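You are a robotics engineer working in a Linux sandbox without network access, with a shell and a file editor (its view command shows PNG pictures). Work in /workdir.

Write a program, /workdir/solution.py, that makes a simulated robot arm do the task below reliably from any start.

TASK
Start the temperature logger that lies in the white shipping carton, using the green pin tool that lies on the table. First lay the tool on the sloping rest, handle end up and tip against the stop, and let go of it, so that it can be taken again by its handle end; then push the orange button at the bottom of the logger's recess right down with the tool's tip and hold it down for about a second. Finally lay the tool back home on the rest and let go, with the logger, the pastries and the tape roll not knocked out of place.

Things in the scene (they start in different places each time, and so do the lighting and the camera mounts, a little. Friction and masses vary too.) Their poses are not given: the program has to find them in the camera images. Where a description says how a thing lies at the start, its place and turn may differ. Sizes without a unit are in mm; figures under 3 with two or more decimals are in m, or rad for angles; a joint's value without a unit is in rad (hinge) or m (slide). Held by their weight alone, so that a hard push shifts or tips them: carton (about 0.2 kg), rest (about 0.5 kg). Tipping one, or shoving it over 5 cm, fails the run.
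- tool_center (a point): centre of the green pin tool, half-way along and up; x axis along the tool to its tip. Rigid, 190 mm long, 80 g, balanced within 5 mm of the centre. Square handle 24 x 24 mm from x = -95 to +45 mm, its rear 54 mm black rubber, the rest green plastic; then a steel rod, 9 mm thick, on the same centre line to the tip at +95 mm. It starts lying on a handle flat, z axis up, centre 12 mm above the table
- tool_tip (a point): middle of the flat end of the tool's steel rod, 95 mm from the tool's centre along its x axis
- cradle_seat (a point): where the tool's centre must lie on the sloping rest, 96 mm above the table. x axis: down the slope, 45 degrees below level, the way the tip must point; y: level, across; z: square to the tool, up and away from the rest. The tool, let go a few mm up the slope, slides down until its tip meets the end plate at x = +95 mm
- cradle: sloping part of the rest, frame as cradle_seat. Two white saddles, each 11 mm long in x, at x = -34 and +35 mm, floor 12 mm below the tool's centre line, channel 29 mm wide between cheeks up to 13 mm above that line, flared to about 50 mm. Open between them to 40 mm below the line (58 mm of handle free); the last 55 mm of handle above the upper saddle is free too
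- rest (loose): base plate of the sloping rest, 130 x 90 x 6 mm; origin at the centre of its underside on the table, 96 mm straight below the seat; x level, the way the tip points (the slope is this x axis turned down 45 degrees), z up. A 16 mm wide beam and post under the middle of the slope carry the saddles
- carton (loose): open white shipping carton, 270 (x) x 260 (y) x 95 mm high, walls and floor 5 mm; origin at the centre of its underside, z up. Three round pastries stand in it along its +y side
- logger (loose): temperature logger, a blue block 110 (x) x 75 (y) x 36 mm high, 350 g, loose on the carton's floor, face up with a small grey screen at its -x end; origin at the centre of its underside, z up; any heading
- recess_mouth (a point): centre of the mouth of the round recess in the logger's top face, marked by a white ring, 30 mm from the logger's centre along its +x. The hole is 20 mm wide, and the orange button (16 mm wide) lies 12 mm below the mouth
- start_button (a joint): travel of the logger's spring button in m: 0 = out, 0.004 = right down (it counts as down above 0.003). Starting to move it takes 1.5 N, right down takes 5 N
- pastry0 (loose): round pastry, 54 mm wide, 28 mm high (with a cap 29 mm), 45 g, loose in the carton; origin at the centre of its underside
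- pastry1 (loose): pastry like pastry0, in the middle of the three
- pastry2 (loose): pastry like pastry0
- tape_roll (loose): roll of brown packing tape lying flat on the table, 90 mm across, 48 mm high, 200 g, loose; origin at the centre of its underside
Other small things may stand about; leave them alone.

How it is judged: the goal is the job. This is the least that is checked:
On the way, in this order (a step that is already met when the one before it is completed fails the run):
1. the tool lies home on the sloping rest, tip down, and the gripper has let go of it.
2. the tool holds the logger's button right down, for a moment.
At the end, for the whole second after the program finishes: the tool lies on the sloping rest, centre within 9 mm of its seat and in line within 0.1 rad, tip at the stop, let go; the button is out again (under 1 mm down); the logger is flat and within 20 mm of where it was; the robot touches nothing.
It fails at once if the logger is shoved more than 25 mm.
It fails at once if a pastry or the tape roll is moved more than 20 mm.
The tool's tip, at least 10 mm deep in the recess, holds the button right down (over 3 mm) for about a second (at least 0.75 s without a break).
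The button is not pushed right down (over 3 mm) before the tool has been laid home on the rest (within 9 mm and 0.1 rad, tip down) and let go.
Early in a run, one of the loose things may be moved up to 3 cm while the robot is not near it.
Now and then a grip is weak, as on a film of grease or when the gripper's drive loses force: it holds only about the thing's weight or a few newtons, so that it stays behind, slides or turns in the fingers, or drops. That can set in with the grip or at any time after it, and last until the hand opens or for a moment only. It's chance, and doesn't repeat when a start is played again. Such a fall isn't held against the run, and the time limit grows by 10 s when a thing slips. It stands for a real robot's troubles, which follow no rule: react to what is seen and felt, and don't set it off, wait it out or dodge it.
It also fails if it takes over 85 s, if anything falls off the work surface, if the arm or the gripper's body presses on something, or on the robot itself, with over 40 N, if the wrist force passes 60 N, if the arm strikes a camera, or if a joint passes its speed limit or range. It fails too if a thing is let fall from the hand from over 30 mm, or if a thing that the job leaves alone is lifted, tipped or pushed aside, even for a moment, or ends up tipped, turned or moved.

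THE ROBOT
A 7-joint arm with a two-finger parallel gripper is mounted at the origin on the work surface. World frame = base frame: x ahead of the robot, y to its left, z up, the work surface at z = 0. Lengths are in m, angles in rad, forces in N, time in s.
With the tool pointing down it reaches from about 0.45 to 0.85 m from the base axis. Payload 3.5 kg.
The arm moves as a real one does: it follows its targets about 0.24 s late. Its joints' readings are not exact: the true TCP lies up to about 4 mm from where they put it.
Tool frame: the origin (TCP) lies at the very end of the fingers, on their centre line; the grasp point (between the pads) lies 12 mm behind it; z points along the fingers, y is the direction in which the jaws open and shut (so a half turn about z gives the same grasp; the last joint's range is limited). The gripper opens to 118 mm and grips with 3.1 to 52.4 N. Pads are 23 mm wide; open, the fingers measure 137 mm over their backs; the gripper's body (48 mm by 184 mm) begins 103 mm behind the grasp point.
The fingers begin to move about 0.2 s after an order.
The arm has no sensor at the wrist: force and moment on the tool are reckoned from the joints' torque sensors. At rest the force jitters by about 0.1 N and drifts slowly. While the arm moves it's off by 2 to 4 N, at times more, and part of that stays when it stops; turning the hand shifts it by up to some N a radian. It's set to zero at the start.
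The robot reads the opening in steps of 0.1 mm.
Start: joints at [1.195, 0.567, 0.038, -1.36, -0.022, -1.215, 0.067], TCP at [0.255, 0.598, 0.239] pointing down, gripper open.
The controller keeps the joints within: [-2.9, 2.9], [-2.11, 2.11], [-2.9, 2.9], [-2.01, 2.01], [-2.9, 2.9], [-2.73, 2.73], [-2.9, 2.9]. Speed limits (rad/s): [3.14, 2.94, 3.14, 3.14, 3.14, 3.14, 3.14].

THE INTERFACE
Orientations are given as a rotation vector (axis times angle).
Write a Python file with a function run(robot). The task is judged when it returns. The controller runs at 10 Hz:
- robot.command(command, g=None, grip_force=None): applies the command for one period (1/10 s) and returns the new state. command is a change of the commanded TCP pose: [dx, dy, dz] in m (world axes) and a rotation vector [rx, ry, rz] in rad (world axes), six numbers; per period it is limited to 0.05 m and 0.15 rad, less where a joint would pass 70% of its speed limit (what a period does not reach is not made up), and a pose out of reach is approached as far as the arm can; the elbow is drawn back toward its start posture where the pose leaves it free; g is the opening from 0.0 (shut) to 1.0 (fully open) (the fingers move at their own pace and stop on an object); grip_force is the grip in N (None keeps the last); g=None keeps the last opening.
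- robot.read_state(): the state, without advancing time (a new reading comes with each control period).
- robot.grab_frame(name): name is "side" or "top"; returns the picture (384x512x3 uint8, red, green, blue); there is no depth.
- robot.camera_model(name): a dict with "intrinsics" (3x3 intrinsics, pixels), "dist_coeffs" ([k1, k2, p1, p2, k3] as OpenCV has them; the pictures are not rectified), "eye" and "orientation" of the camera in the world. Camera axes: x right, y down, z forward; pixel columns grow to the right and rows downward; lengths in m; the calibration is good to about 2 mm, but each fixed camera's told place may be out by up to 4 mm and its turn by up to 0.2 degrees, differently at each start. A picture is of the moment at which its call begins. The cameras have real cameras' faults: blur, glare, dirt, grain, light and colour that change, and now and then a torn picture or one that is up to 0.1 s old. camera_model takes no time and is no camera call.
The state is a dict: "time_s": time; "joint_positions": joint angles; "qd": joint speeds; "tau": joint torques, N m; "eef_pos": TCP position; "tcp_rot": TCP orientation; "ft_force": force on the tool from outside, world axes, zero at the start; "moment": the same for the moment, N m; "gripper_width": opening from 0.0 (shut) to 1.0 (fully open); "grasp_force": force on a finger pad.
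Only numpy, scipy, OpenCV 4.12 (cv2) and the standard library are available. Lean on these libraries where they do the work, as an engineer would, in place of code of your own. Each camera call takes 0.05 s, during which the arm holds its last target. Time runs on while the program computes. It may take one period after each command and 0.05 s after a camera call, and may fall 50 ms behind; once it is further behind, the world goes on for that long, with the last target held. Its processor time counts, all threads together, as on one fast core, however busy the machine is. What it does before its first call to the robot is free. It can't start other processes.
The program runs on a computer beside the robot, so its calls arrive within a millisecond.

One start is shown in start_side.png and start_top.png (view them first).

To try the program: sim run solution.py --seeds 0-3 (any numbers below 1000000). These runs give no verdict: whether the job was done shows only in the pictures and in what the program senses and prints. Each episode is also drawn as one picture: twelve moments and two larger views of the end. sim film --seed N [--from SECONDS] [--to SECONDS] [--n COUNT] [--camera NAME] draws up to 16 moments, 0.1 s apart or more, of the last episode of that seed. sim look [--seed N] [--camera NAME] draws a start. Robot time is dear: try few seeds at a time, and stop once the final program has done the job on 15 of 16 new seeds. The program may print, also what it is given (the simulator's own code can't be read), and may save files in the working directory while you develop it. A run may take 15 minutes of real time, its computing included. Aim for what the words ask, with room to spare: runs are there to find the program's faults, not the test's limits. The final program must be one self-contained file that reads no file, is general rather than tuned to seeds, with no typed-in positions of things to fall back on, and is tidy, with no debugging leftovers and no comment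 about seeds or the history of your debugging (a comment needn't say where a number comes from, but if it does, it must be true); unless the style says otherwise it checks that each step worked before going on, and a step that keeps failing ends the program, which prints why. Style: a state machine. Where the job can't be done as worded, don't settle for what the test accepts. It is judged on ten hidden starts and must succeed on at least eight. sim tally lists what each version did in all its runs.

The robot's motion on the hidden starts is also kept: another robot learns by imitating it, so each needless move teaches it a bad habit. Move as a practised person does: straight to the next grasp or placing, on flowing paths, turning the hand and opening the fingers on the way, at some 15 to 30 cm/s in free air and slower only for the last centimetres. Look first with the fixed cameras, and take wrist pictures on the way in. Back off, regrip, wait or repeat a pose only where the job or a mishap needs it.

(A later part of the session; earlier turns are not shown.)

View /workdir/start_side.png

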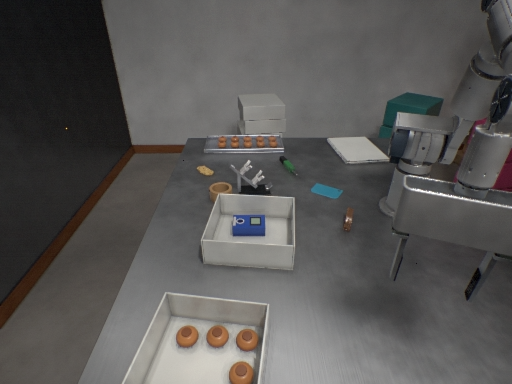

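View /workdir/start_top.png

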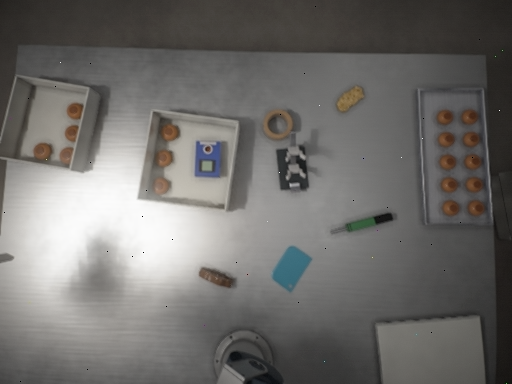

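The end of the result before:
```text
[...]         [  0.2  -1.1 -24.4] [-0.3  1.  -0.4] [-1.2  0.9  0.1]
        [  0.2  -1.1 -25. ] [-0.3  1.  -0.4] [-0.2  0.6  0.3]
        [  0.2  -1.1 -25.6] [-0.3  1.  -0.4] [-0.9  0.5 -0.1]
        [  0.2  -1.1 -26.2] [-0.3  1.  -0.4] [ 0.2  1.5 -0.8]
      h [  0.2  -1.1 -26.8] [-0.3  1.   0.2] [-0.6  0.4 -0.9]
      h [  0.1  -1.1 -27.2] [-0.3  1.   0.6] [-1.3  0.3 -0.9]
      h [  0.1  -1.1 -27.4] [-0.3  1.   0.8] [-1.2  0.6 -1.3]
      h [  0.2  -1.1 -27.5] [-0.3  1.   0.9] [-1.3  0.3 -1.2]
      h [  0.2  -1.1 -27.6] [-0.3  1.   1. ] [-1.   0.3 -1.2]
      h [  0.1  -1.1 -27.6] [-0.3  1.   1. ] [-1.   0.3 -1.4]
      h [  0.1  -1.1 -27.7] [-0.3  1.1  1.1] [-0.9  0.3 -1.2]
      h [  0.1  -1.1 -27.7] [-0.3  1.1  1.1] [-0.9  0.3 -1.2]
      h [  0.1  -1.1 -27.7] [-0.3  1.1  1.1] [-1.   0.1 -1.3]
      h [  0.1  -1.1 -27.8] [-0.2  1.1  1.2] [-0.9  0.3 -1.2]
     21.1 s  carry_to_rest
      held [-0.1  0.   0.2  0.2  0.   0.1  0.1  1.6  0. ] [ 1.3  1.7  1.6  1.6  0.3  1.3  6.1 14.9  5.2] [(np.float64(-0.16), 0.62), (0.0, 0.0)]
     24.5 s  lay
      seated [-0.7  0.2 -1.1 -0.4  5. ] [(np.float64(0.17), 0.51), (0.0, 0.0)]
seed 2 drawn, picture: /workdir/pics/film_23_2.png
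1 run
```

View /workdir/pics/film_23_2.png

```bash
cd /workdir; cat > show.py <<'E'
import sys,pickle,cv2,numpy as np
L=pickle.load(open('logs/%s.pkl'%sys.argv[1],'rb'))
np.set_printoptions(precision=3,suppress=True,linewidth=200)
if len(sys.argv)>2:
    a,b=map(float,sys.argv[2:4]);st=int(sys.argv[4]) if len(sys.argv)>4 else 1
    for e in [e for e in L if e[0]=='cmd'][::st]:
        s=e[3]
        if a<=s['time_s']<=b: print('%.2f'%s['time_s'],(s['eef_pos']*1e3).round(1),'q',s['joint_positions'][[2,3,5,6]].round(2),'F',s['ft_force'].round(1),'w%.1f'%(s['gripper_width']*118),'g%.1f'%s['grasp_force'],'v%.0f'%(np.linalg.norm(e[1][:3])*1e4))
else:
    ims=[];t=0
    for e in L:
        if e[0] in('cmd','state'):t=e[-1]['time_s']
        if e[0]=='frame' and t>.5:
            im=e[2][20:280,120:420] if e[1]=='top' else e[2][110:284,170:370]
            im=cv2.resize(im,(500,434),interpolation=cv2.INTER_CUBIC);cv2.putText(im,'%.1f'%t,(5,20),0,.7,(255,255,0),2);ims.append(im)
    while len(ims)%4:ims.append(ims[0]*0)
    cv2.imwrite('a.png',np.vstack([np.hstack(ims[i:i+4]) for i in range(0,len(ims),4)])[...,::-1])
E
python3 show.py 11867; python3 show.py 11867 0 29 2
```

View /workdir/a.png

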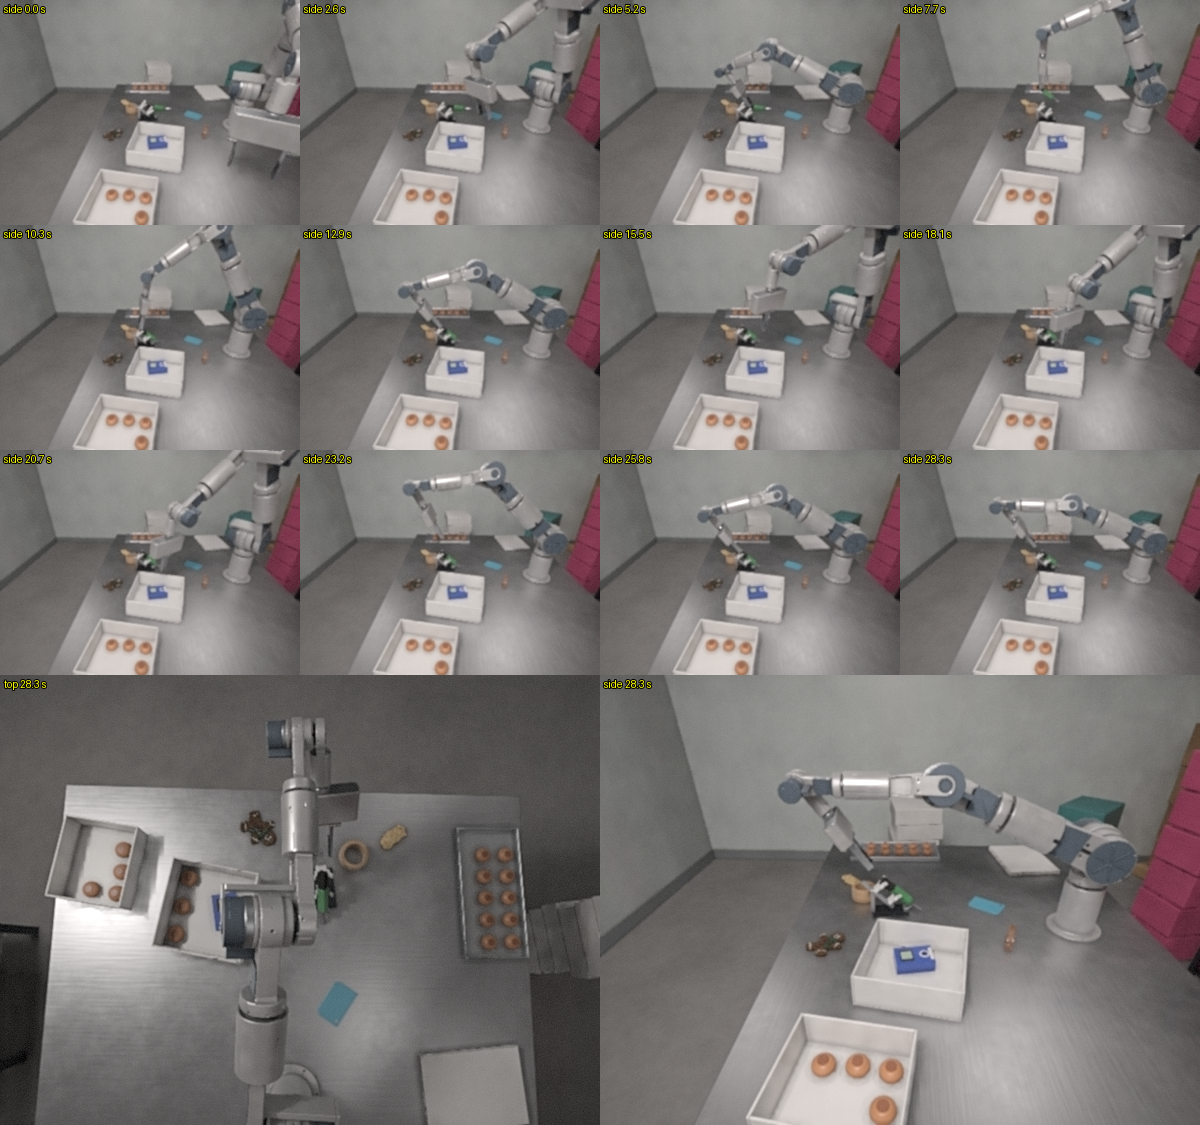

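```text
0.89 [254.7 597.8 238.5] q [ 0.04 -1.36 -1.22  0.07] F [0.2 0.2 0.5] w118.0 g0.0 v27
1.09 [254.8 595.9 239.3] q [ 0.04 -1.36 -1.22  0.07] F [-0.5  0.3  1.5] w103.6 g0.0 v170
1.29 [264.  571.5 236.5] q [ 0.03 -1.4  -1.21  0.06] F [-0.5  0.4 -0.4] w59.3 g0.0 v284
1.49 [283.6 527.2 233.5] q [-0.   -1.47 -1.21  0.04] F [-0.7 -0.  -0.2] w52.1 g0.0 v290
1.69 [304.9 475.8 229.6] q [-0.03 -1.53 -1.21  0.01] F [-1.1  0.1 -0.1] w52.0 g0.0 v290
1.89 [327.7 424.1 225.1] q [-0.06 -1.59 -1.21 -0.02] F [-0.8  1.   0.3] w52.0 g0.0 v290
2.09 [349.  370.1 220.7] q [-0.09 -1.62 -1.22 -0.06] F [-1.9 -1.  -1. ] w52.0 g0.0 v290
2.29 [370.4 316.3 217.1] q [-0.12 -1.65 -1.24 -0.1 ] F [-0.9 -0.2  0.3] w52.0 g0.0 v290
2.49 [392.1 262.6 215.4] q [-0.14 -1.66 -1.27 -0.14] F [-0.8  0.1 -0.7] w52.0 g0.0 v290
2.69 [409.2 206.7 208.9] q [-0.16 -1.65 -1.3  -0.18] F [-0.9 -1.2  0.5] w52.0 g0.0 v290
2.89 [429.5 154.7 204.4] q [-0.18 -1.63 -1.34 -0.21] F [-1.4 -0.3 -1.1] w52.0 g0.0 v290
3.09 [450.6 102.  200.2] q [-0.19 -1.58 -1.39 -0.24] F [-1.6 -0.6 -0.2] w52.0 g0.0 v290
3.29 [472.1  48.6 196.1] q [-0.2  -1.52 -1.44 -0.25] F [-0.3 -1.1 -0. ] w52.0 g0.0 v290
3.49 [493.5  -5.7 192.2] q [-0.2  -1.44 -1.5  -0.26] F [-1.8 -1.7  0.5] w52.0 g0.0 v290
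3.69 [514.4 -62.4 188.9] q [-0.2  -1.33 -1.57 -0.25] F [-1.3 -0.9  0.5] w52.0 g0.0 v290
3.89 [ 535.9 -115.9  185. ] q [-0.18 -1.2  -1.65 -0.23] F [-1.8 -0.9 -0.4] w52.0 g0.0 v289
4.09 [ 557.3 -169.   180.5] q [-0.16 -1.05 -1.75 -0.21] F [-1.1 -1.3  0.7] w52.0 g0.0 v216
4.29 [ 573.4 -212.3  168.1] q [-0.12 -0.91 -1.83 -0.18] F [-2.  -1.   0.3] w52.0 g0.0 v165
4.49 [ 580.1 -232.4  143.4] q [-0.1  -0.85 -1.84 -0.15] F [-1.3 -0.5 -0.2] w52.0 g0.0 v160
4.69 [ 585.1 -235.8  112.6] q [-0.07 -0.85 -1.81 -0.14] F [-2.  -2.7  1.8] w52.0 g0.0 v160
4.89 [ 586.3 -236.6   79.8] q [-0.05 -0.87 -1.76 -0.13] F [-1.3 -1.9  0.8] w52.0 g0.0 v160
5.09 [ 585.3 -236.7   47.1] q [-0.04 -0.88 -1.72 -0.12] F [-0.9 -2.7 -0.3] w52.0 g0.0 v102
5.29 [ 584.7 -236.7   22.9] q [-0.02 -0.89 -1.69 -0.11] F [-1.7 -0.4 -0.1] w52.0 g0.0 v6
5.49 [ 584.8 -236.8   14.7] q [-0.01 -0.9  -1.67 -0.1 ] F [-2.7 -1.6  1.5] w52.0 g0.0 v0
5.69 [ 584.7 -236.8   12.9] q [ 0.01 -0.9  -1.67 -0.09] F [-1.2 -0.3 13.1] w23.5 g44.8 v0
6.08 [ 584.7 -236.8   12.9] q [ 0.02 -0.9  -1.67 -0.09] F [ 0.6 -0.6 18.5] w23.5 g44.8 v123
6.28 [ 584.  -236.2   25. ] q [ 0.03 -0.9  -1.69 -0.09] F [-0.9 -3.4 -4.4] w23.5 g44.8 v280
6.47 [ 582.5 -236.1   71.3] q [ 0.03 -0.9  -1.75 -0.09] F [-2.3 -2.5 -3.9] w23.5 g44.8 v223
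6.67 [ 585.8 -234.5  117.2] q [ 0.04 -0.88 -1.8  -0.09] F [-1.9 -2.  -2.8] w23.5 g44.8 v167
6.88 [ 595.8 -226.2  150.7] q [ 0.05 -0.92 -1.77 -0.1 ] F [-1.2 -2.6 -1. ] w23.5 g44.8 v235
7.08 [ 613.2 -197.6  175.7] q [ 0.05 -1.02 -1.64 -0.12] F [-2.3 -3.7 -3.6] w23.5 g44.8 v225
7.28 [ 630.1 -163.4  200.6] q [ 0.05 -1.15 -1.47 -0.14] F [-1.5 -3.9 -0.9] w23.5 g44.8 v211
7.47 [ 643.3 -127.6  222.9] q [ 0.05 -1.29 -1.29 -0.17] F [-2.2 -2.8 -0.7] w23.5 g44.8 v131
7.67 [651.5 -96.3 230.8] q [ 0.05 -1.42 -1.11 -0.2 ] F [-1.2 -2.9 -1.5] w23.5 g44.8 v106
7.88 [653.3 -81.7 219.4] q [ 0.05 -1.51 -0.98 -0.22] F [-1.7 -2.9 -1.1] w23.5 g44.8 v0
8.07 [653.7 -78.  212.4] q [ 0.04 -1.54 -0.93 -0.23] F [-1.7 -1.1  1.4] w23.5 g44.8 v0
8.28 [653.6 -76.5 210.3] q [ 0.03 -1.55 -0.92 -0.23] F [-2.4 -2.3  0. ] w23.5 g44.8 v0
8.66 [653.5 -75.7 209.8] q [ 0.03 -1.55 -0.92 -0.23] F [-1.1 -2.9 -0.3] w23.5 g44.8 v87
8.86 [652.3 -75.9 202.9] q [ 0.03 -1.57 -0.89 -0.23] F [-1.  -1.6  1.2] w23.5 g44.8 v83
9.06 [648.9 -76.1 183. ] q [ 0.02 -1.59 -0.85 -0.24] F [-1.5 -1.2  0.1] w23.5 g44.8 v66
9.26 [649.9 -76.  169. ] q [ 0.02 -1.61 -0.82 -0.24] F [-1.6 -2.1  0.1] w23.5 g44.8 v70
9.46 [651.8 -75.9 155.8] q [ 0.02 -1.61 -0.8  -0.24] F [-4.4 -3.1  9.9] w23.5 g44.8 v28
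9.66 [655.  -77.  152.3] q [ 0.02 -1.61 -0.79 -0.24] F [-12.6   0.6  50.6] w23.5 g45.2 v0
9.86 [656.4 -76.9 151. ] q [ 0.02 -1.61 -0.78 -0.24] F [-11.6  -0.3  46.4] w23.7 g45.1 v0
10.06 [653.4 -75.5 143.9] q [ 0.02 -1.62 -0.78 -0.25] F [-1.3 -1.8  1. ] w60.1 g0.0 v0
10.48 [653.2 -75.6 143.8] q [ 0.01 -1.62 -0.78 -0.25] F [-1.3 -2.6 -0.5] w82.0 g0.0 v2
10.68 [651.  -73.9 143. ] q [ 0.01 -1.6  -0.81 -0.24] F [-0.2 -0.8  0. ] w82.0 g0.0 v11
10.88 [650.9 -76.  141.8] q [ 0.01 -1.5  -0.96 -0.21] F [-2.3 -2.1 -0.9] w82.0 g0.0 v11
11.08 [650.6 -77.7 138.9] q [ 0.03 -1.33 -1.19 -0.17] F [-0.9 -1.3  1.3] w82.0 g0.0 v9
11.28 [650.5 -77.4 136.9] q [ 0.06 -1.14 -1.45 -0.14] F [-1.9 -0.9  5.1] w82.0 g1.1 v7
11.48 [650.5 -77.5 136.3] q [ 0.09 -0.94 -1.7  -0.12] F [ 1.5 -3.3 12.5] w82.0 g5.7 v2
11.68 [649.7 -77.6 136.2] q [ 0.11 -0.8  -1.86 -0.11] F [ 4.1 -2.7 19.5] w82.0 g9.1 v0
11.88 [649.1 -77.5 136.6] q [ 0.12 -0.76 -1.9  -0.11] F [ 3.4 -2.  13.2] w82.0 g5.8 v0
12.08 [648.2 -76.2 136.6] q [ 0.13 -0.75 -1.92 -0.11] F [ 0.5 -0.2  8.2] w45.5 g3.6 v0
12.28 [648.6 -77.2 136.8] q [ 0.13 -0.75 -1.92 -0.11] F [ 2.  -2.7  6.9] w3.9 g4.5 v0
12.48 [648.7 -77.3 136.8] q [ 0.13 -0.75 -1.92 -0.11] F [ 2.3 -2.8  6.7] w0.4 g4.3 v0
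12.68 [648.8 -77.2 136.8] q [ 0.13 -0.75 -1.92 -0.11] F [ 0.6 -4.   7. ] w0.4 g3.9 v0
12.88 [648.9 -77.1 136.8] q [ 0.13 -0.75 -1.92 -0.11] F [-0.1 -4.4  7. ] w0.4 g3.8 v0
13.18 [648.6 -76.8 137.3] q [ 0.13 -0.75 -1.92 -0.11] F [-1.1 -4.   1.2] w0.4 g0.9 v168
13.38 [648.9 -74.8 156.1] q [ 0.14 -0.72 -1.96 -0.11] F [-2.4 -3.2 -2.4] w0.4 g0.0 v278
13.58 [650.2 -74.9 201.5] q [ 0.15 -0.66 -2.04 -0.12] F [-0.5 -2.8 -1.7] w0.4 g0.0 v106
13.78 [648.5 -69.8 234. ] q [ 0.15 -0.65 -2.07 -0.08] F [ 0.  -2.6 -0.7] w0.4 g0.0 v154
13.98 [639.9 -48.3 249.3] q [ 0.12 -0.76 -1.98  0.03] F [-0.4 -1.8 -1.7] w0.4 g0.0 v198
14.18 [625.7 -17.3 261.2] q [ 0.07 -0.92 -1.84  0.18] F [-0.5 -3.3  0.1] w0.4 g0.0 v210
14.38 [608.1  18.7 270.8] q [ 0.01 -1.08 -1.69  0.36] F [-1.8 -1.5  0.6] w0.4 g0.0 v223
14.58 [588.6  57.3 278.4] q [-0.04 -1.23 -1.54  0.55] F [-1.5 -1.5  0.3] w0.4 g0.0 v234
14.78 [567.8  99.4 284.2] q [-0.1  -1.36 -1.41  0.76] F [-3.7 -4.1  0.2] w0.4 g0.0 v245
14.98 [546.4 143.1 288.1] q [-0.14 -1.46 -1.29  1.02] F [-4.1 -1.9  0. ] w0.4 g0.0 v198
15.18 [528.1 181.3 288.9] q [-0.18 -1.54 -1.21  1.26] F [-4.3 -1.7  2.2] w0.4 g0.0 v107
15.38 [518.6 202.2 278.3] q [-0.2  -1.59 -1.14  1.4 ] F [-1.7 -1.2  1.9] w0.4 g0.0 v159
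15.58 [516.6 207.4 255.5] q [-0.2  -1.63 -1.07  1.45] F [-3.7 -0.4  0.4] w0.4 g0.0 v128
15.78 [516.6 206.6 228.9] q [-0.2  -1.67 -1.01  1.46] F [-4.2 -0.   0.9] w0.4 g0.0 v20
15.98 [515.8 204.7 214. ] q [-0.2  -1.69 -0.98  1.47] F [-3.3 -0.4  2.1] w0.4 g0.0 v0
16.18 [515.3 205.3 210.4] q [-0.2  -1.7  -0.97  1.47] F [-2.5 -0.7  1.5] w0.4 g0.0 v0
16.57 [515.7 204.1 208.7] q [-0.19 -1.7  -0.97  1.48] F [-2.4 -0.2  0.7] w0.4 g0.0 v43
16.77 [516.2 203.4 204.1] q [-0.19 -1.71 -0.96  1.48] F [-3.9 -2.1  0.8] w0.4 g0.0 v23
16.97 [516.5 202.4 196.9] q [-0.18 -1.72 -0.94  1.48] F [-3.  -1.5  0.7] w0.4 g0.0 v37
17.17 [516.8 202.3 190.7] q [-0.18 -1.73 -0.92  1.48] F [-4.4 -0.8 -0.1] w0.4 g0.0 v29
17.37 [516.7 202.2 184.7] q [-0.18 -1.73 -0.91  1.49] F [-3.9 -0.3  0.9] w0.4 g0.0 v0
17.57 [516.7 202.2 182.7] q [-0.18 -1.74 -0.91  1.49] F [-3.2 -0.9 -0.4] w0.4 g0.0 v6
17.77 [516.8 202.2 181.4] q [-0.17 -1.74 -0.9   1.49] F [-3.3 -0.7  0.3] w0.4 g0.0 v6
17.97 [516.7 202.2 180.1] q [-0.17 -1.74 -0.9   1.49] F [-3.2 -1.   0.9] w0.4 g0.0 v6
18.17 [516.7 202.2 178.9] q [-0.17 -1.74 -0.9   1.49] F [-2.6 -0.5  1.7] w0.4 g0.0 v6
18.37 [516.7 202.2 177.7] q [-0.17 -1.75 -0.89  1.49] F [-3.6  0.6  2.4] w0.4 g0.0 v6
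18.57 [516.7 202.2 176.5] q [-0.17 -1.75 -0.89  1.49] F [-3.6  0.5  1.3] w0.4 g0.0 v6
18.77 [516.7 202.2 175.3] q [-0.17 -1.75 -0.89  1.49] F [-3.5  0.2  0.9] w0.4 g0.0 v6
18.97 [516.7 202.2 174.1] q [-0.16 -1.75 -0.89  1.5 ] F [-3.6  1.1  1.1] w0.4 g0.0 v6
19.17 [516.7 202.2 172.9] q [-0.16 -1.75 -0.88  1.5 ] F [-4.1  0.9  0.4] w0.4 g0.0 v6
19.37 [516.7 202.2 171.7] q [-0.16 -1.75 -0.88  1.5 ] F [-3.1  0.1  0.8] w0.4 g0.0 v6
19.57 [516.7 202.2 170.5] q [-0.16 -1.76 -0.88  1.5 ] F [-3.8  0.4  0.3] w0.4 g0.0 v6
19.77 [516.7 202.2 169.3] q [-0.16 -1.76 -0.88  1.5 ] F [-3.  -0.5  0.6] w0.4 g0.0 v6
19.97 [516.7 202.2 168.1] q [-0.16 -1.76 -0.87  1.5 ] F [-2.7  0.5 -0.5] w0.4 g0.0 v6
20.17 [516.7 202.2 167.1] q [-0.16 -1.76 -0.87  1.5 ] F [-4.1 -0.7 -0.6] w0.4 g0.0 v0
20.37 [516.7 202.2 166.8] q [-0.16 -1.76 -0.87  1.5 ] F [-4.1 -0.7 -0.9] w0.4 g0.0 v0
20.57 [516.7 202.2 166.7] q [-0.16 -1.76 -0.87  1.5 ] F [-3.9 -0.8 -1.1] w0.4 g0.0 v0
20.77 [516.7 202.2 166.6] q [-0.16 -1.76 -0.87  1.5 ] F [-3.8 -0.8 -0.9] w0.4 g0.0 v0
20.97 [516.7 202.2 166.5] q [-0.16 -1.76 -0.87  1.5 ] F [-3.8 -0.8 -0.8] w0.4 g0.0 v0
21.27 [516.7 202.2 166.4] q [-0.16 -1.76 -0.87  1.5 ] F [-3.9 -0.3 -0.8] w0.4 g0.0 v126
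21.47 [514.1 200.7 181.3] q [-0.15 -1.74 -0.91  1.5 ] F [-3.9 -1.2 -1.1] w0.4 g0.0 v282
21.67 [515.9 201.6 225.3] q [-0.15 -1.69 -1.01  1.49] F [-3.3  0.2 -0.4] w0.4 g0.0 v202
21.87 [519.4 196.2 268.6] q [-0.14 -1.62 -1.12  1.44] F [-2.8 -1.4 -0.5] w0.4 g0.0 v162
22.07 [527.8 175.4 287.8] q [-0.11 -1.57 -1.19  1.29] F [-2.5 -0.5 -0.5] w0.4 g0.0 v245
22.27 [545.  137.7 291.9] q [-0.07 -1.49 -1.28  1.06] F [-2.9  0.1  1.6] w0.4 g0.0 v237
22.47 [565.2  95.8 288.1] q [-0.02 -1.39 -1.39  0.81] F [-4.2 -1.3 -0.4] w0.4 g0.0 v226
22.67 [585.2  57.2 282. ] q [ 0.04 -1.26 -1.53  0.6 ] F [-2.8 -1.6 -0.8] w0.4 g0.0 v214
22.87 [604.8  19.4 274.4] q [ 0.1  -1.12 -1.67  0.41] F [-1.3 -1.3  0.8] w0.4 g0.0 v201
23.07 [623.2 -16.9 265.5] q [ 0.16 -0.96 -1.83  0.24] F [-2.6 -1.8  0.8] w0.4 g0.0 v177
23.27 [638.9 -48.9 252.9] q [ 0.21 -0.8  -1.98  0.07] F [-1.  -0.9  1.2] w0.4 g0.0 v187
23.47 [647.2 -68.9 227.7] q [ 0.24 -0.71 -2.04 -0.03] F [-1.3 -3.2  0.5] w0.4 g0.0 v53
23.67 [649.6 -75.4 210.4] q [ 0.24 -0.69 -2.05 -0.08] F [-1.3 -1.7  0.3] w0.4 g0.0 v0
23.87 [650.8 -76.1 206.1] q [ 0.24 -0.68 -2.05 -0.09] F [-0.3 -2.1  3. ] w0.4 g0.0 v0
24.07 [650.5 -80.1 205.1] q [ 0.23 -0.68 -2.05 -0.09] F [-0.5 -0.6  1.4] w0.4 g0.0 v0
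24.27 [650.3 -80.1 204.5] q [ 0.22 -0.68 -2.05 -0.09] F [-0.3 -1.1  0.5] w0.4 g0.0 v0
24.57 [650.5 -78.  204.2] q [ 0.22 -0.67 -2.05 -0.1 ] F [-0.6 -3.   0.8] w0.4 g0.0 v56
24.77 [654.7 -76.7 198.1] q [ 0.22 -0.66 -2.05 -0.1 ] F [-2.9 -1.4  1.1] w0.4 g0.0 v146
24.97 [663.7 -75.3 177.9] q [ 0.22 -0.61 -2.06 -0.1 ] F [-0.8 -2.3  0.4] w0.4 g0.0 v46
25.17 [666.7 -73.4 166. ] q [ 0.22 -0.61 -2.04 -0.1 ] F [ 0.1 -1.9  0.4] w0.4 g0.0 v70
25.37 [660.6 -72.1 151.7] q [ 0.21 -0.67 -1.99 -0.09] F [-0.2 -2.2  0.7] w0.4 g0.0 v58
25.57 [654.4 -72.9 144.8] q [ 0.19 -0.72 -1.95 -0.09] F [-0.4 -1.8  1.3] w0.4 g0.0 v3
25.77 [651.6 -73.5 140.9] q [ 0.19 -0.74 -1.94 -0.09] F [ 0.1 -1.8  0.4] w0.4 g0.0 v0
25.97 [650.9 -74.2 139.9] q [ 0.18 -0.75 -1.93 -0.09] F [ 0.6 -1.7  1.3] w14.9 g0.0 v0
26.17 [650.7 -74.9 139.8] q [ 0.18 -0.75 -1.93 -0.09] F [ 0.9 -2.4  1.2] w35.5 g0.0 v29
26.37 [652.9 -75.6 145. ] q [ 0.18 -0.73 -1.94 -0.1 ] F [-2.7 -2.  -1.2] w36.0 g0.0 v143
26.57 [664.9 -78.6 163.6] q [ 0.19 -0.63 -2.02 -0.1 ] F [-1.7 -4.  -1.6] w36.0 g0.0 v119
26.77 [678.5 -77.3 181. ] q [ 0.21 -0.49 -2.12 -0.12] F [-1.8 -2.3 -0.3] w36.0 g0.0 v9
```

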